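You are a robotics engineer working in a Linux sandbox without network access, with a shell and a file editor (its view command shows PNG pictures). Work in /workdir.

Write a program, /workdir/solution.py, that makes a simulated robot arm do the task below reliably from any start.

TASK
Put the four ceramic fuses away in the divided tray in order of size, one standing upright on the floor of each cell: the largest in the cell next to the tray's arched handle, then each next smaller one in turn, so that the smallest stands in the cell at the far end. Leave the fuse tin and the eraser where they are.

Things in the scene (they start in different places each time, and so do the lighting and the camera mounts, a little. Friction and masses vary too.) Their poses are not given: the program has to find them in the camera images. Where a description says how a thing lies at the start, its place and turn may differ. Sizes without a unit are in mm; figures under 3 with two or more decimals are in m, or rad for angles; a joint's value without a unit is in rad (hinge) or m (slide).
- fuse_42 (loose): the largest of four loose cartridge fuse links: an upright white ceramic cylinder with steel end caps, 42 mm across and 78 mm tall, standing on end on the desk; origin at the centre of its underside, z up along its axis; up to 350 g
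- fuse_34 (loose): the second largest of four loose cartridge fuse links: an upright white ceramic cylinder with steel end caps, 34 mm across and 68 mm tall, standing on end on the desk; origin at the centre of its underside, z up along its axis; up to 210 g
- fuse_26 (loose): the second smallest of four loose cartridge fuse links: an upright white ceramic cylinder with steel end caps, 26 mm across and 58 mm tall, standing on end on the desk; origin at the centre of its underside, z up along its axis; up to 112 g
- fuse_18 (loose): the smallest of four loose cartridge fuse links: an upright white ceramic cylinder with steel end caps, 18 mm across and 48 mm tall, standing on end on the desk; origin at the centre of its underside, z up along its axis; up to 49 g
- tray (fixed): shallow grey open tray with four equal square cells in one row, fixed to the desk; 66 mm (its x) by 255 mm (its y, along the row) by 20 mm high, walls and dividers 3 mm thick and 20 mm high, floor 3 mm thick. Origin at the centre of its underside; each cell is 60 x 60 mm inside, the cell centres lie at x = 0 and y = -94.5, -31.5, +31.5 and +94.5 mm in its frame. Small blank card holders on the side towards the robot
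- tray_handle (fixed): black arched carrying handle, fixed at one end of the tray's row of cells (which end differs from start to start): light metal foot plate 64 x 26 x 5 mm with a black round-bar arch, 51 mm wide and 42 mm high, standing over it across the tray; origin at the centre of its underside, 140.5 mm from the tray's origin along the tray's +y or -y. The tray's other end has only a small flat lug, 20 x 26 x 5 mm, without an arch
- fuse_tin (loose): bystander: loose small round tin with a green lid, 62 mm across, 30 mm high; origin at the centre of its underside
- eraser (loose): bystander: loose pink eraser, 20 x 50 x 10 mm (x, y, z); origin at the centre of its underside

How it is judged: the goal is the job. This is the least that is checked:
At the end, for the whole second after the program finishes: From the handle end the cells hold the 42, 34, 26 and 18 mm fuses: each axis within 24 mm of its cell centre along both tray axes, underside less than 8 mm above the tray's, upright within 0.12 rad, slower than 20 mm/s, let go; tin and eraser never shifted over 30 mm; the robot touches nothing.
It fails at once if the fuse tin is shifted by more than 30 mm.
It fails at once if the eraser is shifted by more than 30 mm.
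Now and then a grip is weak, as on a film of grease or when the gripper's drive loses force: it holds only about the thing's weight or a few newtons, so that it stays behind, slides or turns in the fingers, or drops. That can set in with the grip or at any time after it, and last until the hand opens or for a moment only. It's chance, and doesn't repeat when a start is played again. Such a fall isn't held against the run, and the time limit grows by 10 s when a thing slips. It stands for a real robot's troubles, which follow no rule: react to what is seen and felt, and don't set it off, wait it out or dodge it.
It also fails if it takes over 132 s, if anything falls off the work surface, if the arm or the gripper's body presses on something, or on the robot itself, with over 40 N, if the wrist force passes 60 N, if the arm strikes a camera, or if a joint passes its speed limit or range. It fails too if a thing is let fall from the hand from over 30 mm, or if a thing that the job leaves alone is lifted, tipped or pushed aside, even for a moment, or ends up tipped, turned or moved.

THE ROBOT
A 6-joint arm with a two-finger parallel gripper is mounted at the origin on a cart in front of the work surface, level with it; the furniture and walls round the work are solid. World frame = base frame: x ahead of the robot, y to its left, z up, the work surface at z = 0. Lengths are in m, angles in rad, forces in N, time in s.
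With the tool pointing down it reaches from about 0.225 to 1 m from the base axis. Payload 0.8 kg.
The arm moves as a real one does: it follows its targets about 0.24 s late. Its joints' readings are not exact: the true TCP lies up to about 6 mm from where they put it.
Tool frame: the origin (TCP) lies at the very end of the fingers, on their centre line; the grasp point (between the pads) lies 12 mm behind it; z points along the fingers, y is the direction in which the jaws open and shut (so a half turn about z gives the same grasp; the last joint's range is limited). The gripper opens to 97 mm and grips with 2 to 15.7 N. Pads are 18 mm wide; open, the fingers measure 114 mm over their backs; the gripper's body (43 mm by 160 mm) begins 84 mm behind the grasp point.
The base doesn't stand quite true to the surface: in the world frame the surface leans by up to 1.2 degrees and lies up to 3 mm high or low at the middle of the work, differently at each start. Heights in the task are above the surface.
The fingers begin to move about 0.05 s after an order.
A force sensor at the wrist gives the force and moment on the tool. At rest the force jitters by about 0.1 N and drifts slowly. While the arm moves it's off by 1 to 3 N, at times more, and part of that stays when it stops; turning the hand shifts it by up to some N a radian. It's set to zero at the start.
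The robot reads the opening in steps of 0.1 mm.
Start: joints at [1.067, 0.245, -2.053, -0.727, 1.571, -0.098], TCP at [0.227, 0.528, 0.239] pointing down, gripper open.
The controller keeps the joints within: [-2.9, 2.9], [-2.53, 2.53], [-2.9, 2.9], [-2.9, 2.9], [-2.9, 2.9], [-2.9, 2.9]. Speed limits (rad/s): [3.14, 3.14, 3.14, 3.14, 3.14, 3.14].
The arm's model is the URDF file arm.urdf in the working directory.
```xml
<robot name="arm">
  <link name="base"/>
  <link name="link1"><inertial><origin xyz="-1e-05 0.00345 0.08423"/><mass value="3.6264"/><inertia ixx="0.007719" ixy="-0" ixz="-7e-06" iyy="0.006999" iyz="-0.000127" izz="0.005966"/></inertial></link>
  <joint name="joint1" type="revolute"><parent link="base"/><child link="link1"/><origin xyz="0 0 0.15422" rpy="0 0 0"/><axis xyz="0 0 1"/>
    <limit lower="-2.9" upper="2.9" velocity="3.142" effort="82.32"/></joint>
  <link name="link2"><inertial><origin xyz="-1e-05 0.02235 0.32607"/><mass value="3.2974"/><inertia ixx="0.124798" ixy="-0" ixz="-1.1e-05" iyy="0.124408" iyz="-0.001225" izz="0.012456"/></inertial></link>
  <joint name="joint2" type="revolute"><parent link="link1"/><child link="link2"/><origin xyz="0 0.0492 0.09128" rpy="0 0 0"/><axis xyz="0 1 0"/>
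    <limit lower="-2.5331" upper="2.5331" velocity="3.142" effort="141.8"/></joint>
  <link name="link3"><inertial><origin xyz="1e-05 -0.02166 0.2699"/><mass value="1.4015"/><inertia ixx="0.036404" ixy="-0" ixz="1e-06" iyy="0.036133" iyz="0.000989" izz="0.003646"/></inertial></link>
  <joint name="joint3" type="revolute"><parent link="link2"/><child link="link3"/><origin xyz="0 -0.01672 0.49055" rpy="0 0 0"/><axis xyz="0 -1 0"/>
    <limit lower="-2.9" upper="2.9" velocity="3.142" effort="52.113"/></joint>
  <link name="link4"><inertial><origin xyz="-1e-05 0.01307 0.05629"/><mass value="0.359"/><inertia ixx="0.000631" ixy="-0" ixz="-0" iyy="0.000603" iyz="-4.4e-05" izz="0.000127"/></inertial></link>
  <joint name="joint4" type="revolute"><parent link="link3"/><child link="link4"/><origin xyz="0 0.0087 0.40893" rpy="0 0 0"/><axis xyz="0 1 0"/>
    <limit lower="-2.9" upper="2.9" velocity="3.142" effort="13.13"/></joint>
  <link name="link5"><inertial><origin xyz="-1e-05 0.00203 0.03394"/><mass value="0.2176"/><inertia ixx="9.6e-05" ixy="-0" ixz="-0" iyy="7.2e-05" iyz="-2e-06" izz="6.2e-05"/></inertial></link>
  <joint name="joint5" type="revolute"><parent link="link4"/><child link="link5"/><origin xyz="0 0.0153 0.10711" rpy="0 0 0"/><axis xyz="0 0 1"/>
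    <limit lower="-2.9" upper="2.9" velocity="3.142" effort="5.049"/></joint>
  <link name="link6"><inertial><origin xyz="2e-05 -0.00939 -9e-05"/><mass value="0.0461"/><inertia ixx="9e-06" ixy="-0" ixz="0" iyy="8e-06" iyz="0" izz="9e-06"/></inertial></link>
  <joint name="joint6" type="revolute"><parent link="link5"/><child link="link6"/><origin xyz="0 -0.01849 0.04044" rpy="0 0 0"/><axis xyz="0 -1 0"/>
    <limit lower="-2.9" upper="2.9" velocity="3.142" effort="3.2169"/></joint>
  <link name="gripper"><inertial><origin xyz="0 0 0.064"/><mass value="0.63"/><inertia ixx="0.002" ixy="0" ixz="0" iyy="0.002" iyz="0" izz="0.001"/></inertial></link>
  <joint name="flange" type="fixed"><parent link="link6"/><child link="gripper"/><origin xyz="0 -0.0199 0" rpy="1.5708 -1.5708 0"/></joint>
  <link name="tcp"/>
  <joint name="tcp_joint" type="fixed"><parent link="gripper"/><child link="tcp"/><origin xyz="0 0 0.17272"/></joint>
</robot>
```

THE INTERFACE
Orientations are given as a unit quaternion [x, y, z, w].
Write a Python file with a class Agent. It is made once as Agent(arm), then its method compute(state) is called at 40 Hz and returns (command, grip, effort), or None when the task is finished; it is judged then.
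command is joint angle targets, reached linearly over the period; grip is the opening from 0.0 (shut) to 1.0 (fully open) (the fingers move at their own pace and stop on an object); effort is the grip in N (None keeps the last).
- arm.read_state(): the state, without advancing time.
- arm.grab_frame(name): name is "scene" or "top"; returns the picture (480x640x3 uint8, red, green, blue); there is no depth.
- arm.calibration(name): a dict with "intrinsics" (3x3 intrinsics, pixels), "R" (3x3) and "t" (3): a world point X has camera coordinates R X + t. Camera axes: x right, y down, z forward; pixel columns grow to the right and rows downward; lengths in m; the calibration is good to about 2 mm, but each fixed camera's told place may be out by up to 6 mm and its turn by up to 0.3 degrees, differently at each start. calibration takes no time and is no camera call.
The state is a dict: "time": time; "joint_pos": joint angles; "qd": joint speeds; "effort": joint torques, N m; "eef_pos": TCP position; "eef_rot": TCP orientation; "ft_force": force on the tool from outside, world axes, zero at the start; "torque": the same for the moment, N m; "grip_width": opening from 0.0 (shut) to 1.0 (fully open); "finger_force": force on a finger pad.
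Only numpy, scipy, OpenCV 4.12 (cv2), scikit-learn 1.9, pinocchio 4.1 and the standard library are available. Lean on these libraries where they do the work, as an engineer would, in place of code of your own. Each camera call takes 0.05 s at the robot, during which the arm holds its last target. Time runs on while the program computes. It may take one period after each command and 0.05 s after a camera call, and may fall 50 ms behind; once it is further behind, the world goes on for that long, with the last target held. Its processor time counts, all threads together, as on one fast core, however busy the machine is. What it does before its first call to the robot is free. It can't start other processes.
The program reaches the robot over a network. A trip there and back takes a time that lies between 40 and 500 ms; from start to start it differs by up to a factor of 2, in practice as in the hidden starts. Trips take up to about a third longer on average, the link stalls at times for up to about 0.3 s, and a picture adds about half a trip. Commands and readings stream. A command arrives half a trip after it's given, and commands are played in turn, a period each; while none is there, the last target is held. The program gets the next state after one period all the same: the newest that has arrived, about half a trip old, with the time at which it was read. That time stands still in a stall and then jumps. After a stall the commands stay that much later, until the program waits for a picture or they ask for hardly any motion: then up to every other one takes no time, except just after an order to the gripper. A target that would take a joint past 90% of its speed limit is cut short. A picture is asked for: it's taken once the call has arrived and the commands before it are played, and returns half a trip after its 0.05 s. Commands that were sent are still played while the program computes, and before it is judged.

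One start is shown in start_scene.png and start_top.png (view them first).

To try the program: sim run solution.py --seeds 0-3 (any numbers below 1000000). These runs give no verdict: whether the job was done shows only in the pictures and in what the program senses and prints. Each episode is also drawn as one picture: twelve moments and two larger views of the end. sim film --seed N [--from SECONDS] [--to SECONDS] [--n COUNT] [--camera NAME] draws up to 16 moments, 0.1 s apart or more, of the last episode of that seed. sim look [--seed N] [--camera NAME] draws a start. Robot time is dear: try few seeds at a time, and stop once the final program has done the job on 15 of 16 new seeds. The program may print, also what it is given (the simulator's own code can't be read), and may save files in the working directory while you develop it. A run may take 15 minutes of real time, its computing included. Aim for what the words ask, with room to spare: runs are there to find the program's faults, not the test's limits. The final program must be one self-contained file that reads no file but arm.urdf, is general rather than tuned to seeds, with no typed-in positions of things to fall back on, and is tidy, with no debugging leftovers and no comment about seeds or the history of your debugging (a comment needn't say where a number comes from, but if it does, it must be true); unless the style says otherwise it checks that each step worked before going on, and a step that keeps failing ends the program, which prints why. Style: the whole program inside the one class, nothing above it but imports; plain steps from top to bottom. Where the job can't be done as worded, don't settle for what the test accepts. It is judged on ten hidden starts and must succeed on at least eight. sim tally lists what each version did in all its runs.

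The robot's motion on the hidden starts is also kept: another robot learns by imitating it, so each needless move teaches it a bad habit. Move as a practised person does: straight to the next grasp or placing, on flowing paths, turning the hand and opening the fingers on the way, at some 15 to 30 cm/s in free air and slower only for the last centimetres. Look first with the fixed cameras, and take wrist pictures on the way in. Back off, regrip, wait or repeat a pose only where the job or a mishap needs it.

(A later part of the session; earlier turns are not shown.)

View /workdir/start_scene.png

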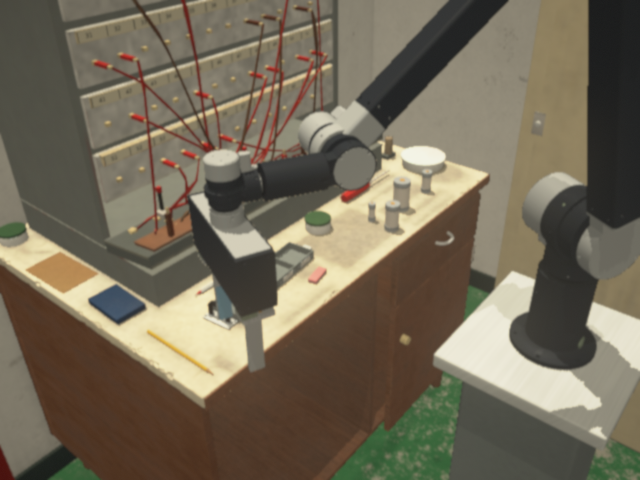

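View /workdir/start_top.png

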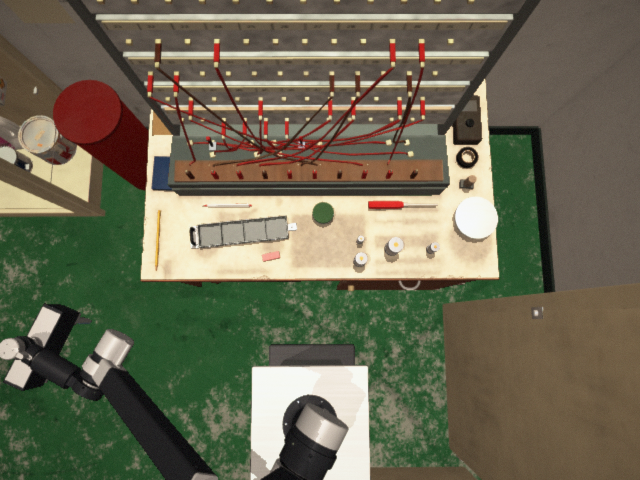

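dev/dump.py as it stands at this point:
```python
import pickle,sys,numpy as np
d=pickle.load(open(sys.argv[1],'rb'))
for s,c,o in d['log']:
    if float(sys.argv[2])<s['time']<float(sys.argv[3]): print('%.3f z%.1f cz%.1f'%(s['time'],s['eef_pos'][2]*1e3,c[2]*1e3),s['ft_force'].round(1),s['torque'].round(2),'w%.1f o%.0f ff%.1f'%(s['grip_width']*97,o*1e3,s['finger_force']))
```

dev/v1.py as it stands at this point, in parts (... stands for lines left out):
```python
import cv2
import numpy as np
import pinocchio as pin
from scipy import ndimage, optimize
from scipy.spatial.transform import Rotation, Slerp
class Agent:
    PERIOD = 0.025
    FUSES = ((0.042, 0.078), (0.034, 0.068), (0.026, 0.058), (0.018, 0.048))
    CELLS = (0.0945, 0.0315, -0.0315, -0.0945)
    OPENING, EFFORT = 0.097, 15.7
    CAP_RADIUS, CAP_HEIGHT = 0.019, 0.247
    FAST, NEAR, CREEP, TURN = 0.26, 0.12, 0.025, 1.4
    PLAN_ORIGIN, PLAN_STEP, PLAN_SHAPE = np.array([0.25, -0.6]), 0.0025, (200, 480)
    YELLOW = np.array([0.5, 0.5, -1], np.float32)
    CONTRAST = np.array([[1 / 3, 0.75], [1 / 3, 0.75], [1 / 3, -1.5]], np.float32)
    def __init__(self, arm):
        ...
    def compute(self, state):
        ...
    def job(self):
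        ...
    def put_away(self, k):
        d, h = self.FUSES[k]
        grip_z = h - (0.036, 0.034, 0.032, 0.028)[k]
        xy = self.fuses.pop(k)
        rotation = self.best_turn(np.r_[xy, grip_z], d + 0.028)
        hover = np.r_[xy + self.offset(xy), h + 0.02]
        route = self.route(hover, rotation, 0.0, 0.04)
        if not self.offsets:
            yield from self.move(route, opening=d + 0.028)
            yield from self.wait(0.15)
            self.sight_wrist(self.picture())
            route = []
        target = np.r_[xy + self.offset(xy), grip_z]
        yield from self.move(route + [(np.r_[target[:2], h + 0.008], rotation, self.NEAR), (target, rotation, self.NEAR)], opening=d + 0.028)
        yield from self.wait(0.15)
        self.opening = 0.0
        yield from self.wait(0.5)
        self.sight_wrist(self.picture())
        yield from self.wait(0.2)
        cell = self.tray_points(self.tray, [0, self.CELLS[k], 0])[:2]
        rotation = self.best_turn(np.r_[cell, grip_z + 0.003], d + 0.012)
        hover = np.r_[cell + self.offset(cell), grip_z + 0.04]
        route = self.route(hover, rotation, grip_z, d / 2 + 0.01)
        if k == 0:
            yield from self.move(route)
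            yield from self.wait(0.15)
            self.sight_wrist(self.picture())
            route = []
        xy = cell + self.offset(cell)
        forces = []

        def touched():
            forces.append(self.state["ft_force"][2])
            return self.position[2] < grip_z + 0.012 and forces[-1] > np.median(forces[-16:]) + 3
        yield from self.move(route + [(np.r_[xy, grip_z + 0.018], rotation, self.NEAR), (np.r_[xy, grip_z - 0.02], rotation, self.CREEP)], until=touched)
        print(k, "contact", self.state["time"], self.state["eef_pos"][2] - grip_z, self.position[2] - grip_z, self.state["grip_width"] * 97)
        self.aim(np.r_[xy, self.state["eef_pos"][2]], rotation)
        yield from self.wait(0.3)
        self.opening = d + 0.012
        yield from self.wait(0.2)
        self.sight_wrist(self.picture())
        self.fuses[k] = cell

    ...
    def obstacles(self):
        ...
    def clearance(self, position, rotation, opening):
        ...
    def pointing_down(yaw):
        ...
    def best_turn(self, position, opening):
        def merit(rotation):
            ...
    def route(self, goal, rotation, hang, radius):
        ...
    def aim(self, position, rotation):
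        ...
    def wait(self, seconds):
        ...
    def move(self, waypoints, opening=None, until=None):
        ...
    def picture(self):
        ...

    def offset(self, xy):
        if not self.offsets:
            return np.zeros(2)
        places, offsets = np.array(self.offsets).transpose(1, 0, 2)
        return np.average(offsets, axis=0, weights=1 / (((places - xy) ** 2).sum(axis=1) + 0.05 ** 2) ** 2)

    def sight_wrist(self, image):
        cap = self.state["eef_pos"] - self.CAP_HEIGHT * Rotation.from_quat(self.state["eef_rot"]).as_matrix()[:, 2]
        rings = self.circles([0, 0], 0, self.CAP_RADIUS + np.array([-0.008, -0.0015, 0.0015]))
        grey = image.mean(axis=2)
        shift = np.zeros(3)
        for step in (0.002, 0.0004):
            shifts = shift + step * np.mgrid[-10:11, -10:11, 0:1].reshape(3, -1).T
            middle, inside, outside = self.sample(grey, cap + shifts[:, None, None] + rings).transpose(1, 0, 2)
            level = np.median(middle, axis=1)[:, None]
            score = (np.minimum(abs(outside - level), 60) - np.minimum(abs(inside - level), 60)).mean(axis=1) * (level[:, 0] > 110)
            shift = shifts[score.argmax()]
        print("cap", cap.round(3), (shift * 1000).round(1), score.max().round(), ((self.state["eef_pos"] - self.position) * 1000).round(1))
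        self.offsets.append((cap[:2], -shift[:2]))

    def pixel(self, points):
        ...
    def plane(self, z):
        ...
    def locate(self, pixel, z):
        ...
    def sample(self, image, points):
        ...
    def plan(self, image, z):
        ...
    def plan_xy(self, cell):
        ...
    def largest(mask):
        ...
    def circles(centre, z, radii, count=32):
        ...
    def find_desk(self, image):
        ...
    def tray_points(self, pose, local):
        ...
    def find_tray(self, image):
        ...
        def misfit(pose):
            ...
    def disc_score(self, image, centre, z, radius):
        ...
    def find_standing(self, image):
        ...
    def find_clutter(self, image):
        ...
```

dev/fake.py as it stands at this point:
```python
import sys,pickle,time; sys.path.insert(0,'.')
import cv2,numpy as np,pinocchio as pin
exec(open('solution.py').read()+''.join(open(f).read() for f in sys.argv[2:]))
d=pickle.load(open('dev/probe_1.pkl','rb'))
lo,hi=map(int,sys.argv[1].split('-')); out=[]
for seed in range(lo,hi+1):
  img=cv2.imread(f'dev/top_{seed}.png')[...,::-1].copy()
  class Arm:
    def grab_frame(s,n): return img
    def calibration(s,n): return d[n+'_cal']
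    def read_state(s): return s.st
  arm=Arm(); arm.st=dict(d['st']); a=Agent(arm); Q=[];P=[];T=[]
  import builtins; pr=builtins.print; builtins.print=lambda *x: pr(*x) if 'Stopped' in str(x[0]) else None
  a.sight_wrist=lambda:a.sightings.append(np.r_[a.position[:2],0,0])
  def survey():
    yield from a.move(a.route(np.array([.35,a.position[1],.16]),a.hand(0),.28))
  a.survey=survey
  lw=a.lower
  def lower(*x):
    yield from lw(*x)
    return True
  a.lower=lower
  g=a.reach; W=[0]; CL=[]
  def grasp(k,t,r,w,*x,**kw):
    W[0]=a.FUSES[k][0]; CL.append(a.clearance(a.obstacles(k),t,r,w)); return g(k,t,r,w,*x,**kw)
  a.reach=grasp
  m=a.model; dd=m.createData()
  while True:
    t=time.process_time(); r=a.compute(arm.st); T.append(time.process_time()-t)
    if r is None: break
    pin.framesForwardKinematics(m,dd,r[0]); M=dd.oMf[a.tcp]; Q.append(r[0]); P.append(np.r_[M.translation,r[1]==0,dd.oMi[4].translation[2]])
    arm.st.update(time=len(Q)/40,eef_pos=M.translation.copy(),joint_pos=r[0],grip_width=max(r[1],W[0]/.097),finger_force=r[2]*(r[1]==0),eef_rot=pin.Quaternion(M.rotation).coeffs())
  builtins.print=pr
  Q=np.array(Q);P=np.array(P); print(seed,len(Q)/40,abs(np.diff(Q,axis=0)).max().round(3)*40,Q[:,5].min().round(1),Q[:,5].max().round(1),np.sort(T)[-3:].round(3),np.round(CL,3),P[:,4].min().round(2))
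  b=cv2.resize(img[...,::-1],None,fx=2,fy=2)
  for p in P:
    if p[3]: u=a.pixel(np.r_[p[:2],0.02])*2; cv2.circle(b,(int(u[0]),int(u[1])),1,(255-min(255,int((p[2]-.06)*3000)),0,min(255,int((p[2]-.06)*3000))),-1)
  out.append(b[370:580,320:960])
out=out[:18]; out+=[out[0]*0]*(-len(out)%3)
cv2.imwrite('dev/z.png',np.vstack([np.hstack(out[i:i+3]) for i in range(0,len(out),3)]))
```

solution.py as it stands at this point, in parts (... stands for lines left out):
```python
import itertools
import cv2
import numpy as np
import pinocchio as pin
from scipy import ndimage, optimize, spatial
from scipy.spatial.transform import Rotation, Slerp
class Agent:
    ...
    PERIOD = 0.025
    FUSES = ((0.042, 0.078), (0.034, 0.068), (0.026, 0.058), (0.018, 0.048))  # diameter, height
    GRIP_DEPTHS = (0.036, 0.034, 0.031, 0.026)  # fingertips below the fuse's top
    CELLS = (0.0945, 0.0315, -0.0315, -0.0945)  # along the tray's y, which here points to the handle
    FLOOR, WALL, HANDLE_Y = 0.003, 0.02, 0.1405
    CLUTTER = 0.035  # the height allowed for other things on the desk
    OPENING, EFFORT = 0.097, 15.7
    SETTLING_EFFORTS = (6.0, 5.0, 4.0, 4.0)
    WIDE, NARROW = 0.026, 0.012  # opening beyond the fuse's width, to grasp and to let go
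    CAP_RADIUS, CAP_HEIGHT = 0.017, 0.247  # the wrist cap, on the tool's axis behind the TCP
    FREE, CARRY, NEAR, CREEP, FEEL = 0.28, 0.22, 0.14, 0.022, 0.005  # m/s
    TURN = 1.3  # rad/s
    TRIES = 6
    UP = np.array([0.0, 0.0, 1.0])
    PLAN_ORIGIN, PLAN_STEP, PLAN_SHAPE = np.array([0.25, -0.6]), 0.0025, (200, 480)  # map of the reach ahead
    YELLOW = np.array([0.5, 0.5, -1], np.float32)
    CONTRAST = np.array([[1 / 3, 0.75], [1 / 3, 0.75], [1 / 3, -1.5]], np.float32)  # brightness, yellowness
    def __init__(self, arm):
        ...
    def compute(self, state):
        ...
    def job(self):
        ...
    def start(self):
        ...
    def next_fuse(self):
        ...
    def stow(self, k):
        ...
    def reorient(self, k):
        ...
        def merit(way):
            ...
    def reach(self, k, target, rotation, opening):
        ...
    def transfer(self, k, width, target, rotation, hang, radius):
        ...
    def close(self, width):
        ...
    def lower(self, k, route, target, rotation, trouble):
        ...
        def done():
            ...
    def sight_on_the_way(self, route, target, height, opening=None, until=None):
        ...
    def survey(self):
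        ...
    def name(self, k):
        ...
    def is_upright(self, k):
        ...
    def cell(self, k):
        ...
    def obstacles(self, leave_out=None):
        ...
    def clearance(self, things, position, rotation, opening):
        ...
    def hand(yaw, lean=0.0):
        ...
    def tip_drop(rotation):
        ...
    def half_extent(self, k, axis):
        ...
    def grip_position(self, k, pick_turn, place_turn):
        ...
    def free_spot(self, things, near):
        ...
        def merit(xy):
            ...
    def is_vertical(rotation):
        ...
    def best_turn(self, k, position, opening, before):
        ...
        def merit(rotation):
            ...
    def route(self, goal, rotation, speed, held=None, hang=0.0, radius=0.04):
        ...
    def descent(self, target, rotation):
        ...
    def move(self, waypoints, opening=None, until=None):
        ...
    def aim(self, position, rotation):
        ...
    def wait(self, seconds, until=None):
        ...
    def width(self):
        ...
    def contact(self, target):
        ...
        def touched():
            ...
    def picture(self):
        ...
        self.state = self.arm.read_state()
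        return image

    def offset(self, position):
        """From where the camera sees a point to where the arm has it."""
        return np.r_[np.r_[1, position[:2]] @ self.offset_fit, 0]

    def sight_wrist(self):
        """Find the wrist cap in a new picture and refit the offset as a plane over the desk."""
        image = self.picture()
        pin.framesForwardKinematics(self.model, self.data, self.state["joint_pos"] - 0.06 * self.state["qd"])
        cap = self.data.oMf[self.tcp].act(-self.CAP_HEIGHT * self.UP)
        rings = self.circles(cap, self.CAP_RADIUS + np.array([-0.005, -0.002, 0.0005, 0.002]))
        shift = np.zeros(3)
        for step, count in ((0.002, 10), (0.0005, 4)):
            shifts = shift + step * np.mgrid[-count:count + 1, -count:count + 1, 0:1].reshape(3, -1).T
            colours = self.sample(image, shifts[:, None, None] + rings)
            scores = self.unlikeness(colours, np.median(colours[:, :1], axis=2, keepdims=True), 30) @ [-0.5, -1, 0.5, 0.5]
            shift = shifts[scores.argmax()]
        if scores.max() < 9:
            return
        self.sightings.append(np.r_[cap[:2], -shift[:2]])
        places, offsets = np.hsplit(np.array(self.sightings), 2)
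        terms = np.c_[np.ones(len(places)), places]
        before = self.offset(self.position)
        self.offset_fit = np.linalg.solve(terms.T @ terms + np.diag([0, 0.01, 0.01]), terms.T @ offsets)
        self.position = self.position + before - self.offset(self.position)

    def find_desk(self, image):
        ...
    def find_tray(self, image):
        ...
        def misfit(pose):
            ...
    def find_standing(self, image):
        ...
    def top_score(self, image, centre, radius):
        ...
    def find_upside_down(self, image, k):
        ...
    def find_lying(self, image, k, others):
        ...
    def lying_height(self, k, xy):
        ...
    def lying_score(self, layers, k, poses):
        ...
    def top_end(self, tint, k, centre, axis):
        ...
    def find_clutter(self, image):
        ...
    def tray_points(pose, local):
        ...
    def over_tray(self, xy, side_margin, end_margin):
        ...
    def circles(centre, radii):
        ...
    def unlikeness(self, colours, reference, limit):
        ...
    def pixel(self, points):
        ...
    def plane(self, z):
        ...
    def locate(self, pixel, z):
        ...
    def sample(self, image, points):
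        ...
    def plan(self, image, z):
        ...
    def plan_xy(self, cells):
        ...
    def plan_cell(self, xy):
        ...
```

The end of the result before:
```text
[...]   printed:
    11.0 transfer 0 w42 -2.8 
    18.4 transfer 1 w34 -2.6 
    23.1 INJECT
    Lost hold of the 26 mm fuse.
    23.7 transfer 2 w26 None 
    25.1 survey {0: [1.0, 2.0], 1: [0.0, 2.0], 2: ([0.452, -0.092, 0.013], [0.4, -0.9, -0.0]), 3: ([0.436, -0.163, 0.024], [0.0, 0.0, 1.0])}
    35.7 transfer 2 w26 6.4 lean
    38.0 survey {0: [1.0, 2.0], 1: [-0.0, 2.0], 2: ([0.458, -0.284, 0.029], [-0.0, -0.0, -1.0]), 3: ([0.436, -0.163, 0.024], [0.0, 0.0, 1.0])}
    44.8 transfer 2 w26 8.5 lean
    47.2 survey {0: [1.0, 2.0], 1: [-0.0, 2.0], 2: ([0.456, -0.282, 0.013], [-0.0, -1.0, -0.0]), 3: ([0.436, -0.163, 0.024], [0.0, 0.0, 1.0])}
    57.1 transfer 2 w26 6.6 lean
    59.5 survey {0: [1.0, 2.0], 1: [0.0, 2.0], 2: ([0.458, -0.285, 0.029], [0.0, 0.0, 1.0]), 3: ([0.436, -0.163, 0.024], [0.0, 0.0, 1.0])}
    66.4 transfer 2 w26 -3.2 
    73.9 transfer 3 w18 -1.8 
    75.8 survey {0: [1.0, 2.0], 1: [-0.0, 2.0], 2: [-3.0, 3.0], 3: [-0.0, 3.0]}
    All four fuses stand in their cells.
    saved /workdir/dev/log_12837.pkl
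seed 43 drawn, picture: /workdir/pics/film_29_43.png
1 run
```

```bash
cd /workdir; python - <<'E'
import pickle,numpy as np
for f in ('65041','84411'):
    L=pickle.load(open(f'dev/log_{f}.pkl','rb'))['log']; F=[np.linalg.norm(l[0]['ft_force']) for l in L]; i=np.argmax(F); print(f)
    for s,c,o in L[i-24:i+8:3]: print('%.2f z%.1f cz%.1f'%(s['time'],s['eef_pos'][2]*1e3,c[2]*1e3),s['ft_force'].round(1),'w%.1f o%.0f ff%.1f'%(s['grip_width']*97,o*1e3,s['finger_force']))
E
sed -n 1,385p solution.py
```

```text
65041
37.55 z5.7 cz2.8 [-0.  -0.2 -0.7] w58.6 o0 ff4.0
37.65 z5.2 cz2.4 [-0.2 -0.  -0.8] w58.6 o0 ff4.0
37.72 z4.8 cz2.0 [-0.1  0.  -0.2] w58.6 o0 ff4.4
37.81 z4.7 cz4.7 [-5.4  1.9  8.4] w58.6 o70 ff9.3
37.88 z4.7 cz4.7 [-8.3  2.6 12.6] w58.6 o70 ff11.5
37.94 z4.6 cz5.8 [-11.5   3.6  17.4] w58.5 o70 ff13.9
38.01 z4.6 cz10.3 [-14.8   4.6  21.9] w58.5 o70 ff16.1
38.10 z4.5 cz18.8 [-18.9   5.6  27.7] w58.5 o70 ff18.8
38.17 z4.5 cz29.2 [-21.    6.3  31.6] w58.5 o70 ff20.4
38.24 z4.5 cz39.7 [-19.6   8.1  30.2] w58.8 o70 ff15.0
38.31 z4.5 cz50.2 [-19.6   7.8  30.2] w58.8 o70 ff14.9
84411
13.15 z52.1 cz25.1 [-0.1 -0.6 -0.5] w54.0 o54 ff0.0
13.23 z42.2 cz24.7 [-0.2 -0.2 -0.3] w54.0 o54 ff0.0
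13.31 z35.3 cz24.3 [ 0.  -0.6  0.1] w54.0 o54 ff0.0
13.38 z30.7 cz24.0 [-0.4 -0.2 -0.3] w54.0 o54 ff0.0
13.46 z28.1 cz23.6 [-0.1 -0.1 -0.2] w54.0 o54 ff0.0
13.53 z26.7 cz23.2 [-1.4 -0.4  1.8] w54.0 o54 ff1.0
13.60 z26.4 cz26.7 [-14.4  -2.4  17.8] w53.9 o54 ff8.9
13.68 z26.4 cz28.3 [-17.9  -2.8  20.5] w53.8 o54 ff10.2
13.74 z26.3 cz31.8 [-22.3  -2.9  25.9] w53.8 o54 ff13.0
13.82 z26.3 cz34.7 [-22.   -3.1  25.4] w53.8 o54 ff12.7
13.91 z26.3 cz35.5 [-21.8  -3.   26.1] w53.8 o54 ff13.1
import itertools

import cv2
import numpy as np
import pinocchio as pin
from scipy import ndimage, optimize, spatial
from scipy.spatial.transform import Rotation, Slerp


class Agent:
    """Puts four fuses upright into the tray's cells, the largest next to the handle.

    Everything is planned where the top camera sees it. The round cap on the wrist, seen by the same
    camera, gives the offset from there to the arm's own coordinates. Heights are found by touch.
    """

    PERIOD = 0.025
    FUSES = ((0.042, 0.078), (0.034, 0.068), (0.026, 0.058), (0.018, 0.048))  # diameter, height
    GRIP_DEPTHS = (0.036, 0.034, 0.031, 0.026)  # fingertips below the fuse's top
    CELLS = (0.0945, 0.0315, -0.0315, -0.0945)  # along the tray's y, which here points to the handle
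    FLOOR, WALL, HANDLE_Y = 0.003, 0.02, 0.1405
    CLUTTER = 0.035  # the height allowed for other things on the desk
    OPENING, EFFORT = 0.097, 15.7
    SETTLING_EFFORTS = (6.0, 5.0, 4.0, 4.0)
    WIDE, NARROW = 0.026, 0.012  # opening beyond the fuse's width, to grasp and to let go
    CAP_RADIUS, CAP_HEIGHT = 0.017, 0.247  # the wrist cap, on the tool's axis behind the TCP
    FREE, CARRY, NEAR, CREEP, FEEL = 0.28, 0.22, 0.14, 0.022, 0.005  # m/s
    TURN = 1.3  # rad/s
    TRIES = 6
    UP = np.array([0.0, 0.0, 1.0])
    PLAN_ORIGIN, PLAN_STEP, PLAN_SHAPE = np.array([0.25, -0.6]), 0.0025, (200, 480)  # map of the reach ahead
    YELLOW = np.array([0.5, 0.5, -1], np.float32)
    CONTRAST = np.array([[1 / 3, 0.75], [1 / 3, 0.75], [1 / 3, -1.5]], np.float32)  # brightness, yellowness

    def __init__(self, arm):
        cv2.setNumThreads(1)
        self.arm = arm
        self.model = pin.buildModelFromUrdf("arm.urdf")
        self.data = self.model.createData()
        self.tcp = self.model.getFrameId("tcp")
        self.opening, self.effort = self.OPENING, self.EFFORT
        self.sightings = []  # (x, y, offset in x, offset in y) of the wrist cap
        self.offset_fit = np.zeros((3, 2))
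        self.fuses = {}  # index into FUSES: (centre, direction from underside to top)
        self.stowed = set()
        self.steps = self.job()

    def compute(self, state):
        self.state = state
        try:
            next(self.steps)
        except StopIteration:
            return None
        except RuntimeError as reason:
            print(f"Stopped: {reason}")
            return None
        return self.joints, self.opening / self.OPENING, self.effort

    # ---- The job. Each step is a generator that yields once per control period.

    def job(self):
        self.start()
        tries = [0] * len(self.FUSES)
        while len(self.stowed) < len(self.FUSES):
            k = self.next_fuse()
            tries[k] += 1
            if tries[k] > self.TRIES:
                raise RuntimeError(f"{self.name(k)} is still not in its cell after {self.TRIES} tries")
            if self.is_upright(k):
                went_well = yield from self.stow(k)
            else:
                went_well = False
                yield from self.reorient(k)
            if not went_well or len(self.stowed) == len(self.FUSES):
                yield from self.survey()
        print("All four fuses stand in their cells.")

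    def start(self):
        self.joints = np.array(self.state["joint_pos"])
        self.position, self.rotation = np.array(self.state["eef_pos"]), Rotation.from_quat(self.state["eef_rot"])
        calibration = self.arm.calibration("top")
        self.camera = calibration["intrinsics"] @ np.c_[calibration["R"], calibration["t"]]
        image = self.first_image = self.picture()
        self.find_desk(image)
        self.find_tray(image)
        self.fuses = self.find_standing(image)
        if len(self.fuses) < len(self.FUSES):
            raise RuntimeError("not all four fuses are to be seen")
        self.find_clutter(image)

    def next_fuse(self):
        """The largest fuse left, unless a fallen or stray one has to be dealt with first."""
        left = set(self.fuses) - self.stowed
        return min(left, key=lambda k: (self.is_upright(k), not self.over_tray(self.fuses[k][0][:2], 0.01, 0.01), k))

    def stow(self, k):
        """Take an upright fuse to its cell. Returns whether it was felt to land on the cell's floor."""
        (diameter, height), depth = self.FUSES[k], self.GRIP_DEPTHS[k]
        pick = self.fuses[k][0] + (height / 2 - depth) * self.UP
        place = self.cell(k) + (height - depth) * self.UP
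        pick_turn = self.best_turn(k, pick, diameter + self.WIDE, self.rotation)
        place_turn = self.best_turn(k, place, diameter + self.NARROW, pick_turn)
        yield from self.reach(k, pick, pick_turn, diameter + self.WIDE)
        landing = yield from self.transfer(k, diameter, place, place_turn, height - depth, diameter / 2)
        if landing is None:
            return False
        self.fuses[k] = (self.cell(k) + height / 2 * self.UP, self.UP)
        self.stowed.add(k)
        return abs(landing) < 0.015

    def reorient(self, k):
        """Bring a fallen fuse a step nearer to upright, on a free part of the desk.

        A hand that leans 45 degrees one way to grasp and the other way to let go turns it by a quarter.
        A fuse that lies where there is no room for this is first laid along the desk.
        """
        (diameter, height), (centre, axis) = self.FUSES[k], self.fuses[k]
        things, quarter, bearing = self.obstacles(k), np.pi / 2, np.arctan2(centre[1], centre[0])
        on_tray = self.over_tray(centre[:2], 0.01, 0.01)
        room = self.NARROW if on_tray else self.WIDE
        if axis[2] < -0.9:
            along = np.copysign(quarter, bearing)
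            ways = [(self.hand(along, lean), self.hand(along, -lean), diameter, 0) for lean in (-quarter / 2, quarter / 2)]
        else:
            yaw = bearing + (np.arctan2(axis[1], axis[0]) - bearing + quarter) % np.pi - quarter
            along, crosswise = np.copysign(quarter, yaw), yaw - np.copysign(quarter, yaw)
            ways = [(self.hand(yaw, lean), self.hand(along, lean), diameter, 0) for lean in (0, 0.3) if abs(yaw) < 1 or not lean]
            ways += [(self.hand(crosswise, lean), self.hand(0, lean), height, -0.004) for lean in (0, 0.3)]
            if abs(axis[1]) > 0.85 and not on_tray:
                lean = -np.copysign(quarter / 2, axis[0] * np.cos(yaw) + axis[1] * np.sin(yaw))
                ways.append((self.hand(yaw, lean), self.hand(along, -lean), diameter, 0.008))

        def merit(way):
            pick_turn, place_turn, width, preference = way
            return min(self.clearance(things, self.grip_position(k, pick_turn, place_turn), pick_turn, width + room), 0.012) + preference

        pick_turn, place_turn, width, _ = max(ways, key=merit)
        pick, turn = self.grip_position(k, pick_turn, place_turn), place_turn * pick_turn.inv()
        if self.clearance(things[:0], pick, pick_turn, width + room) < 0.004:
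            raise RuntimeError(f"{self.name(k)} lies too near the switchboard to be grasped")
        new_axis = turn.apply(axis)
        new_centre = np.r_[self.free_spot(things, centre), self.half_extent(k, new_axis)]
        yield from self.reach(k, pick, pick_turn, width + room)
        if (yield from self.transfer(k, width, new_centre + turn.apply(pick - centre), place_turn, height / 2, height / 2)) is not None:
            self.fuses[k] = (new_centre, new_axis)

    def reach(self, k, target, rotation, opening):
        """Bring the open fingers down round a fuse. For one that lies, feel for what it lies on."""
        centre, axis = self.fuses[k]
        opening, self.effort = min(opening, self.OPENING), self.EFFORT
        route = self.route(target, rotation, self.FREE)
        route = yield from self.sight_on_the_way(route, target, centre[2] + self.half_extent(k, axis) + 0.015, opening)
        if abs(axis[2]) > 0.9:
            yield from self.move(route + [(target, rotation, self.NEAR)], opening)
        else:
            gap = target[2] - self.tip_drop(rotation) - (centre[2] - self.FUSES[k][0] / 2)
            if (yield from self.move(route + self.descent(target - gap * self.UP, rotation), opening, self.contact(target))):
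                self.aim(np.r_[target[:2], self.state["eef_pos"][2]], rotation)
            yield from self.move([(self.position + gap * self.UP, rotation, self.NEAR)])
            yield from self.wait(0.3)
        yield from self.wait(0.25)

    def transfer(self, k, width, target, rotation, hang, radius):
        """Close on the fuse between the fingers and set it down at the target.

        The fuse reaches at most `hang` below the TCP and `radius` beside it. Returns how far above
        the target it was let go, or None if it did not get there.
        """
        start = (self.position, self.rotation, self.NEAR / 2)
        lost = lambda: self.width() < width - 0.003 and self.state["finger_force"] < 1
        weak = lambda: self.state["finger_force"] < 0.9 * self.EFFORT
        weak_at_start = lambda: weak() and np.linalg.norm((self.position - start[0])[:2]) < 0.005
        trouble = lambda: lost() or (self.effort == self.EFFORT and weak_at_start())
        for _ in range(3):
            if not (yield from self.close(width)):
                return None
            route = self.route(target, rotation, self.CARRY, k, hang, radius)
            route = yield from self.sight_on_the_way(route, target, target[2] + 0.03, until=trouble)
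            felt = not trouble() and (yield from self.lower(k, route, target, rotation, trouble))
            if not trouble():
                height = self.state["eef_pos"][2] if felt else self.position[2]
                self.aim(np.r_[target[:2], height], rotation)
                self.opening = min(width + self.NARROW, self.OPENING)
                yield from self.wait(0.1)
                return height - target[2]
            if (yield from self.wait(0.5, lost)):
                print(f"Lost hold of {self.name(k)}.")
                return None
            print(f"The grip on {self.name(k)} is weak: putting it back to grip it anew.")
            yield from self.move([start], until=lost)
            if (yield from self.wait(0.3, lost)):
                return None
            self.opening = min(width + self.NARROW, self.OPENING)
            yield from self.wait(1.0, lambda: self.width() > width + 0.005)
        return None

    def close(self, width):
        """Close the fingers. Returns whether they met something of this width, and opens them again if not."""
        opening, self.opening, self.effort = self.opening, 0.0, self.EFFORT
        yield from self.wait(0.15)
        if self.is_vertical(self.rotation):
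            self.sight_wrist()
        yield from self.wait(1.5, lambda: self.state["finger_force"] > 0.9 * self.EFFORT)
        yield from self.wait(0.3, lambda: abs(self.width() - width) < 0.001)
        if abs(self.width() - width) < 0.003:
            return True
        print(f"The fingers closed to {self.width() * 1000:.1f} mm, not {width * 1000:.0f} mm.")
        self.opening = opening
        yield from self.wait(1.5, lambda: self.width() > opening - 0.005)
        return False

    def lower(self, k, route, target, rotation, trouble):
        """Finish the route and lower the fuse, in a grip eased to let it settle. Returns whether it was felt to land."""
        touched = self.contact(target)

        def done():
            if self.sinking and np.linalg.norm(self.position - target) < 0.009:
                self.effort = self.SETTLING_EFFORTS[k]
            return touched() or trouble()

        return (yield from self.move(route + self.descent(target, rotation), until=done)) or (yield from self.wait(0.5, done))

    def sight_on_the_way(self, route, target, height, opening=None, until=None):
        """If the wrist has not been seen near the target yet, go there and sight it. Returns what is left of the route."""
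        rotation = route[-1][1]
        if not self.is_vertical(rotation) or any(abs(seen[1] - target[1]) < 0.25 for seen in self.sightings):
            return route
        if not (yield from self.move(route + [(np.r_[target[:2], height], rotation, self.NEAR)], opening, until)):
            yield from self.wait(0.1)
            self.sight_wrist()
        return []

    def survey(self):
        """Draw the hand back out of the camera's view and find all fuses anew, from a second place if one is missed."""
        rotation = min((self.hand(yaw) for yaw in np.radians(np.arange(-30, 31, 10))), key=lambda turn: (turn * self.rotation.inv()).magnitude())
        for y in (self.position[1], self.position[1] - np.copysign(0.3, self.position[1])):
            yield from self.move(self.route(np.array([self.desk[0, 0] - 0.08, y, 0.15]), rotation, self.FREE))
            yield from self.wait(0.2)
            image = self.picture()
            found = self.find_standing(image)
            for k in sorted(set(self.fuses) - set(found)):
                if pose := self.find_upside_down(image, k) or self.find_lying(image, k, found):
                    found[k] = pose
            missing = set(self.fuses) - set(found)
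            if not missing:
                self.fuses = found
                self.stowed = {k for k in self.stowed if self.is_upright(k) and np.linalg.norm((found[k][0] - self.cell(k))[:2]) < 0.014}
                return
        raise RuntimeError(f"{self.name(min(missing))} is nowhere to be seen")

    # ---- Planning

    def name(self, k):
        return f"the {self.FUSES[k][0] * 1000:.0f} mm fuse"

    def is_upright(self, k):
        return self.fuses[k][1][2] > 0.9

    def cell(self, k):
        return self.tray_points(self.tray, [0, self.CELLS[k], self.FLOOR])

    def obstacles(self, leave_out=None):
        """What stands on the desk, as upright cylinders: rows of x, y, radius, height."""
        rows = [self.clutter]
        for k, (centre, axis) in self.fuses.items():
            diameter, height = self.FUSES[k]
            if k != leave_out:
                top = centre[2] + self.half_extent(k, axis)
                rows += [[(*(centre + share * (height - diameter / 2) * axis)[:2], diameter / 2, top) for share in (-0.5, 0, 0.5)]]
        return np.vstack(rows)

    def clearance(self, things, position, rotation, opening):
        """The least gap from the hand and wrist to the things or the switchboard behind the desk's free strip."""
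        fingers = [(x * (0.009 + z / 20), side * (opening / 2 + 0.0085 + z / 12), -z)
                   for x in (-1, 0, 1) for side in (-1, 1) for z in np.linspace(0, 0.09, 7)]
        body = list(itertools.product((-0.022, 0.022), np.linspace(-0.08, 0.08, 11), np.linspace(-0.09, -0.17, 5)))
        tool, outward = rotation.apply(self.UP), np.r_[position[:2], 0] / np.linalg.norm(position[:2])
        link = outward - (outward @ tool) / tool[2] * self.UP
        wrist = [-0.211 * tool - back * link / np.linalg.norm(link) + side * np.cross(self.UP, outward) - 0.045 * self.UP
                 for back in (0.07, 0.15) for side in (-0.08, -0.04, 0, 0.04)]
        points = position + np.r_[rotation.apply(fingers + body), wrist]
        things = things[np.linalg.norm(things[:, :2] - position[:2], axis=1) < 3 * things[:, 3] + 0.06]
        beside = spatial.distance.cdist(points[:, :2], things[:, :2]) - things[:, 2]
        return np.maximum(beside, points[:, None, 2] - things[:, 3]).min(initial=self.desk[1, 0] - points[:, 0].max())

    @staticmethod
    def hand(yaw, lean=0.0):
        """The hand pointing down, its jaws along y for yaw 0, leaning about the jaws' axis."""
        return Rotation.from_euler("yxz", [lean, np.pi, yaw])

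    @staticmethod
    def tip_drop(rotation):
        """How far the fingertips' lowest corner lies below the TCP."""
        return 0.009 * abs(rotation.as_matrix()[2, 0])

    def half_extent(self, k, axis):
        """The height of a fuse's centre above what it rests on."""
        return self.FUSES[k][int(abs(axis[2]) > 0.9)] / 2

    def grip_position(self, k, pick_turn, place_turn):
        """The TCP for a grasp at a fuse's centre, shifted to keep the fingertips off the desk before and after."""
        centre, axis = self.fuses[k]
        position = centre + pick_turn.apply([0, 0, 0.012])
        for rotation in (pick_turn, place_turn):
            up = (pick_turn * rotation.inv()).apply(self.UP)
            gap = (position - centre) @ up + self.half_extent(k, [0, 0, axis @ up]) - self.tip_drop(rotation)
            position = position + max((0.015 if abs(axis @ up) > 0.9 else 0.003) - gap, 0) * up
        return position

    def free_spot(self, things, near):
        """A place on the desk, not far off, with room to lean the hand either way."""
        (front, right), (back, left) = self.desk

        def merit(xy):
            room = min(self.clearance(things, np.r_[xy, 0.01], self.hand(np.pi / 2, lean), 0.07) for lean in (-0.8, 0.8))
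            beside = (np.linalg.norm(things[:, :2] - xy, axis=1) - things[:, 2]).min() - 0.04
            return min(room, beside, 0.025) - 0.03 * np.linalg.norm(xy - near[:2])

        return max(np.mgrid[front + 0.07:back - 0.1:0.02, right + 0.15:left - 0.15:0.025].reshape(2, -1).T, key=merit)

    @staticmethod
    def is_vertical(rotation):
        return rotation.as_matrix()[2, 2] < -0.999

    def best_turn(self, k, position, opening, before):
        """The turn of the upright hand that leaves room round the fingers and needs little turning."""
        things = self.obstacles(k)

        def merit(rotation):
            turn = (rotation * before.inv()).magnitude()
            return min(self.clearance(things, position, rotation, opening), 0.016) - 0.002 * turn - 0.003 * rotation.as_matrix()[0, 1] ** 2

        return max((self.hand(yaw) for yaw in np.radians(np.arange(-80, 81, 10))), key=merit)

    def route(self, goal, rotation, speed, held=None, hang=0.0, radius=0.04):
        """Waypoints up from here and across to above the goal. A fuse is carried low, and round things where there is room."""
        start, things = self.position, self.obstacles(held)
        share = np.linspace(0, 1, 25)[:, None]
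        across = goal[:2] - start[:2]
        side = np.array([-across[1], across[0]]) * min(1, 0.45 / (np.linalg.norm(across) + 1e-9))
        bows = np.array(list(itertools.product(np.linspace(-0.3, 0.3, 7) if hang else [0], repeat=2)))[:, :, None, None]
        lines = start[:2] + share * across + 3 * share * (1 - share) * (bows[:, 0] * (1 - share) + bows[:, 1] * share) * side
        tops = np.full(self.PLAN_SHAPE, self.WALL, np.float32)
        for x, y, size, top in things[things[:, 3].argsort()]:
            row, column = self.plan_cell([x, y])
            cv2.circle(tops, (column, row), round((size + radius + 0.015) / self.PLAN_STEP), top, -1)
        below = tops[tuple(np.moveaxis(self.plan_cell(lines), -1, 0))]
        heights = below + hang + 0.032
        heights[:, 0], heights[:, -1] = np.maximum(heights[:, 0], start[2]), np.maximum(heights[:, -1], goal[2])
        heights = np.minimum(np.maximum.accumulate(heights, axis=1), np.maximum.accumulate(heights[:, ::-1], axis=1)[:, ::-1])
        heights = (heights[:, None] - 0.3 * np.linalg.norm(across) * abs(share - share.T)).max(axis=2)
        nearest, farthest = min(self.desk[0, 0] + 0.06, start[0], goal[0]), max(self.desk[1, 0] - 0.1, start[0], goal[0])
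        astray = abs(lines[..., 0] - lines[..., 0].clip(nearest, farthest)).max(axis=1)
        lengths = np.linalg.norm(np.diff(lines, axis=1), axis=2).sum(axis=1)
        best = np.argmin(lengths + 2 * heights.mean(axis=1) + 0.15 * (below > self.WALL + 0.001).mean(axis=1) + 20 * astray)
        turn = Slerp([0, 1], Rotation.concatenate([self.rotation, rotation]))
        return [(np.r_[lines[best, i], heights[best, i]], turn(share[i, 0]), speed if i else self.NEAR) for i in range(len(share))]

    def descent(self, target, rotation):
        """Waypoints that creep through the band of heights in which the surface may lie, slowest if the fingertips may meet it."""
        speed = self.FEEL if target[2] < 0.02 or not self.is_vertical(rotation) else self.CREEP
        return [(target + 0.014 * self.UP, rotation, self.NEAR), (target - 0.016 * self.UP, rotation, speed)]

    # ---- Moving and feeling

    def move(self, waypoints, opening=None, until=None):
        """Follow (position, rotation, speed) waypoints with rounded corners. Returns whether until() ended it."""
        positions = np.array([self.position] + [position for position, _, _ in waypoints])
        rotations = Rotation.concatenate([self.rotation] + [rotation for _, rotation, _ in waypoints])
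        spans = np.maximum(np.linalg.norm(np.diff(positions, axis=0), axis=1) / [speed for _, _, speed in waypoints],
                           (rotations[1:] * rotations[:-1].inv()).magnitude() / self.TURN)
        times = np.r_[0, np.cumsum(spans + 1e-6)]
        window = np.hanning(15)[1:-1]
        ticks = np.clip(np.arange(2 - len(window), times[-1] / self.PERIOD + len(window)) * self.PERIOD, 0, times[-1])
        quats = Slerp(times, rotations)(ticks).as_quat()
        quats[1:] *= np.cumprod(np.sign((quats[1:] * quats[:-1]).sum(axis=1)))[:, None]
        columns = [np.interp(ticks, times, column) for column in positions.T] + list(quats.T)
        path = np.array([np.convolve(column, window / window.sum(), "valid") for column in columns]).T
        for i, pose in enumerate(path):
            if opening is not None and i * self.PERIOD > min(times[1] + 0.3, times[-1] / 2):
                self.opening = opening
            self.aim(pose[:3], Rotation.from_quat(pose[3:]))
            yield
            if until and until():
                return True
```

```bash
cd /workdir; python - <<'E'
s=open('solution.py').read()
def rep(a,b,n=1):
    global s
    assert a in s,a
    s=s.replace(a,b) if n==0 else s.replace(a,b,n)
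def cut(a,b,new):
    global s
    i=s.index(a); j=s.index(b,i); s=s[:i]+new+s[j:]
cut("        start = (self.position, self.rotation, self.NEAR / 2)","    def lower(",'''        start, start_turn = self.position, self.rotation

        def lost():
            return self.width() < width - 0.003 and self.state["finger_force"] < 1

        def weak_at_lift_off():
            barely_lifted = self.is_upright(k) and self.effort == self.EFFORT and np.linalg.norm(self.position - start) < 0.018
            return barely_lifted and self.state["finger_force"] < 0.9 * self.EFFORT

        def trouble():
            return lost() or weak_at_lift_off()

        for _ in range(3):
            if not (yield from self.close(width)):
                return None
            route = self.route(target, rotation, self.CARRY, k, hang, radius)
            route = yield from self.sight_on_the_way(route, target, target[2] + 0.035, until=trouble)
            felt = not trouble() and (yield from self.lower(k, route, target, rotation, trouble))
            if lost():
                print(f"Lost hold of {self.name(k)}.")
                return None
            if not weak_at_lift_off():
                height = self.state["eef_pos"][2] if felt else self.position[2]
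                self.aim(np.r_[target[:2], height], rotation)
                self.opening = min(width + self.NARROW, self.OPENING)
                yield from self.wait(0.1)
                return height - target[2]
            print(f"The grip on {self.name(k)} is weak: gripping it anew.")
            yield from self.move([(start, start_turn, self.NEAR / 2)])
            yield from self.wait(0.2)
            yield from self.open(width + self.NARROW)
        return None

    def close(self, width):
        """Close the fingers, and meanwhile look at the wrist and the tray. Opens again and returns False if anything is amiss."""
        opening, self.opening, self.effort = self.opening, 0.0, self.EFFORT
        yield from self.wait(0.15)
        image = self.picture()
        if self.is_vertical(self.rotation):
            self.sight_wrist(image)
        in_view = {k for k in self.stowed if abs(self.cell(k)[1] - self.position[1]) > 0.2}
        tray_in_order = not in_view or in_view <= self.in_their_cells(self.find_standing(image))
        yield from self.wait(1.5, lambda: self.width() < width + 0.003 and self.state["finger_force"] > 0.9 * self.EFFORT)
        if not tray_in_order:
            print("A fuse that was put away is not seen standing in its cell.")
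        elif abs(self.width() - width) > 0.003:
            print(f"The fingers closed to {self.width() * 1000:.1f} mm, not {width * 1000:.0f} mm.")
        else:
            return True
        yield from self.open(opening)
        return False

    def open(self, opening):
        self.opening = opening
        yield from self.wait(1.5, lambda: self.width() > opening - 0.005)

''')
rep("            self.sight_wrist()\n        return []","            self.sight_wrist(self.picture())\n        return []")
rep('''    def sight_wrist(self):
        """Find the wrist cap in a new picture and refit the offset as a plane over the desk."""
        image = self.picture()
        pin.framesForwardKinematics(self.model, self.data, self.state["joint_pos"] - 0.06 * self.state["qd"])
''','''    def sight_wrist(self, image):
        """Find the wrist cap in the picture just taken and refit the offset as a plane over the desk."""
        joints = self.state["joint_pos"] - 0.06 * self.state["qd"]  # the picture is a little older than the state
        pin.framesForwardKinematics(self.model, self.data, joints)
''')
rep("self.stowed = {k for k in self.stowed if self.is_upright(k) and np.linalg.norm((found[k][0] - self.cell(k))[:2]) < 0.014}","self.stowed &= self.in_their_cells(found)")
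rep('''    def obstacles(self''','''    def in_their_cells(self, fuses):
        return {k for k, (centre, axis) in fuses.items() if axis[2] > 0.9 and np.linalg.norm((centre - self.cell(k))[:2]) < 0.014}

    def obstacles(self''')
rep("target - 0.016 * self.UP","target - 0.02 * self.UP"); rep("abs(landing) < 0.015","abs(landing) < 0.017")
# split the choice of grasp out of reorient
cut("    def reorient(self, k):","    def reach(",'''    def reorient(self, k):
        """Bring a fallen fuse one step nearer to upright, on a free part of the desk."""
        height, (centre, axis), things = self.FUSES[k][1], self.fuses[k], self.obstacles(k)
        room = self.NARROW if self.over_tray(centre[:2], 0.01, 0.01) else self.WIDE

        def merit(way):
            pick_turn, place_turn, width, preference = way
            return min(self.clearance(things, self.grip_position(k, pick_turn, place_turn), pick_turn, width + room), 0.012) + preference

        pick_turn, place_turn, width, _ = max(self.ways_to_turn(k), key=merit)
        pick, turn = self.grip_position(k, pick_turn, place_turn), place_turn * pick_turn.inv()
        if self.clearance(things[:0], pick, pick_turn, width + room) < 0.004:
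            raise RuntimeError(f"{self.name(k)} lies too near the switchboard to be grasped")
        new_axis = turn.apply(axis)
        new_centre = np.r_[self.free_spot(things, centre), self.half_extent(k, new_axis)]
        yield from self.reach(k, pick, pick_turn, width + room)
        landing = yield from self.transfer(k, width, new_centre + turn.apply(pick - centre), place_turn, height / 2, height / 2)
        if landing is not None:
            self.fuses[k] = (new_centre, new_axis)

''')
rep('''    def grip_position(self''','''    def ways_to_turn(self, k):
        """Grasps for a fallen fuse: (hand at the grasp, hand at the release, width between the fingers, preference).

        Leaning the hand 45 degrees one way to grasp and the other way to let go turns the fuse by a quarter:
        from upside down to lying, or from lying to upright. There is room for that only along the desk,
        so any other lying fuse is first laid that way, held across its body or by its ends.
        """
        (diameter, height), (centre, axis) = self.FUSES[k], self.fuses[k]
        quarter, bearing = np.pi / 2, np.arctan2(centre[1], centre[0])
        if axis[2] < -0.9:
            along = np.copysign(quarter, bearing)
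            return [(self.hand(along, lean), self.hand(along, -lean), diameter, 0) for lean in (-quarter / 2, quarter / 2)]
        yaw = bearing + (np.arctan2(axis[1], axis[0]) - bearing + quarter) % np.pi - quarter
        along = np.copysign(quarter, yaw)
        ways = [(self.hand(yaw, lean), self.hand(along, lean), diameter, 0) for lean in (0, 0.3) if abs(yaw) < 1 or not lean]
        ways += [(self.hand(yaw - along, lean), self.hand(0, lean), height, -0.004) for lean in (0, 0.3)]
        if abs(axis[1]) > 0.85 and not self.over_tray(centre[:2], 0.01, 0.01):
            lean = -np.copysign(quarter / 2, axis[0] * np.cos(yaw) + axis[1] * np.sin(yaw))
            ways.append((self.hand(yaw, lean), self.hand(along, -lean), diameter, 0.008))
        return ways

    def grip_position(self''')
rep('''        rotation = min((self.hand(yaw) for yaw in np.radians(np.arange(-30, 31, 10))), key=lambda turn: (turn * self.rotation.inv()).magnitude())
''','''        turns = [self.hand(yaw) for yaw in np.radians(np.arange(-30, 31, 10))]
        rotation = min(turns, key=lambda turn: (turn * self.rotation.inv()).magnitude())
''')
rep("        heights = np.minimum(np.maximum.accumulate","        # Fill the dips, and make the climbs and descents gentle.\n        heights = np.minimum(np.maximum.accumulate")
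rep("    SETTLING_EFFORTS = (6.0, 5.0, 4.0, 4.0)","    SETTLING_EFFORTS = (6.0, 5.0, 4.0, 4.0)  # holds the fuse, but lets it slide when it lands")
rep("        self.stowed = set()\n","        self.stowed = set()\n        self.sinking = False\n")
open('solution.py','w').write(s)
s=open('dev/fake.py').read()
s=s.replace("lambda:a.sightings","lambda im:a.sightings").replace("  a.survey=survey\n","  a.survey=survey; a.in_their_cells=lambda f:{0,1,2,3}\n")
open('dev/fake.py','w').write(s)
E
cat > dev/t10.py <<'E'
import sys,pickle,glob,time; sys.path.insert(0,'.')
from solution import *
for f in sorted(glob.glob('dev/log_*')+glob.glob('dev/old/*')):
  d=pickle.load(open(f,'rb')); P=d['pics']; a=Agent(None); cal=d['cal']['top']; a.camera=cal["intrinsics"] @ np.c_[cal["R"], cal["t"]]
  im=P[0][1].astype(np.float32); a.find_desk(im); a.find_tray(im); a.find_standing(im); a.fuses={k:(a.cell(k),a.UP) for k in range(4)}; o=[]; T=0
  for s,im in P[1:]:
    if s['eef_pos'][1]<0.03 and s['eef_pos'][2]<.06 and 'scene' not in s:
      t=time.process_time(); r=a.in_their_cells(a.find_standing(im.astype(np.float32))); T=max(T,time.process_time()-t); o.append(('%.0f'%s['time'],sorted(r)))
  print(f,round(T,2),*o)
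E
OMP_NUM_THREADS=1 python dev/t10.py; OMP_NUM_THREADS=1 python dev/fake.py 0-79 | awk '{print $1,$2,$3,$4,$5}' | sort -k3 -n | tail -4; sed -n '/# ---- Moving/,$p' solution.py | awk 'length>140'
```

```text
dev/log_12837.pkl 0.14 ('6', []) ('14', [0]) ('22', [0, 1]) ('62', [0, 1]) ('70', [0, 1, 2])
dev/log_65041.pkl 0.09 ('5', []) ('14', [0]) ('22', [0, 1]) ('55', [0, 1]) ('62', [0, 1, 2])
dev/log_73251.pkl 0.09 ('6', []) ('16', [0]) ('47', [0]) ('55', [0, 1]) ('62', [0, 1, 2])
dev/log_84411.pkl 0.08 ('6', []) ('37', []) ('44', [0]) ('51', [0, 1]) ('58', [0, 1, 2])
dev/old/log_46962.pkl 0.08 ('5', []) ('13', [0]) ('21', [0, 1]) ('28', [0, 1, 2])
dev/old/log_58230.pkl 0.12 ('5', []) ('13', [0]) ('21', [0, 1]) ('30', [0, 1, 2])
dev/old/log_63488.pkl 0.13 ('5', []) ('15', [0]) ('23', [0, 1]) ('30', [0, 1, 2]) ('41', [0, 1, 2])
dev/old/log_72432.pkl 0.08 ('6', []) ('14', [0]) ('22', [0, 1]) ('29', [0, 1, 2])
dev/old/log_80332.pkl 0.11 ('6', []) ('13', [0]) ('20', [0, 1]) ('28', [0, 1, 2])
dev/old/log_86544.pkl 0.09 ('5', []) ('14', [0]) ('23', [0, 1]) ('33', [0, 1, 2])
dev/old/log_86965.pkl 0.09 ('5', []) ('13', [0]) ('20', [0, 1]) ('28', [0, 1, 2])
64 43.25 1.52 -0.9 0.6
7 42.175 1.52 -0.8 0.7
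76 43.275 1.52 -0.9 1.2
5 42.725 1.56 -0.9 1.4
        along, across = np.meshgrid(height / 2 + np.linspace(-0.004, 0.005, 7), np.array([0, -0.003, 0.003, -0.4 * diameter, 0.4 * diameter]))
```

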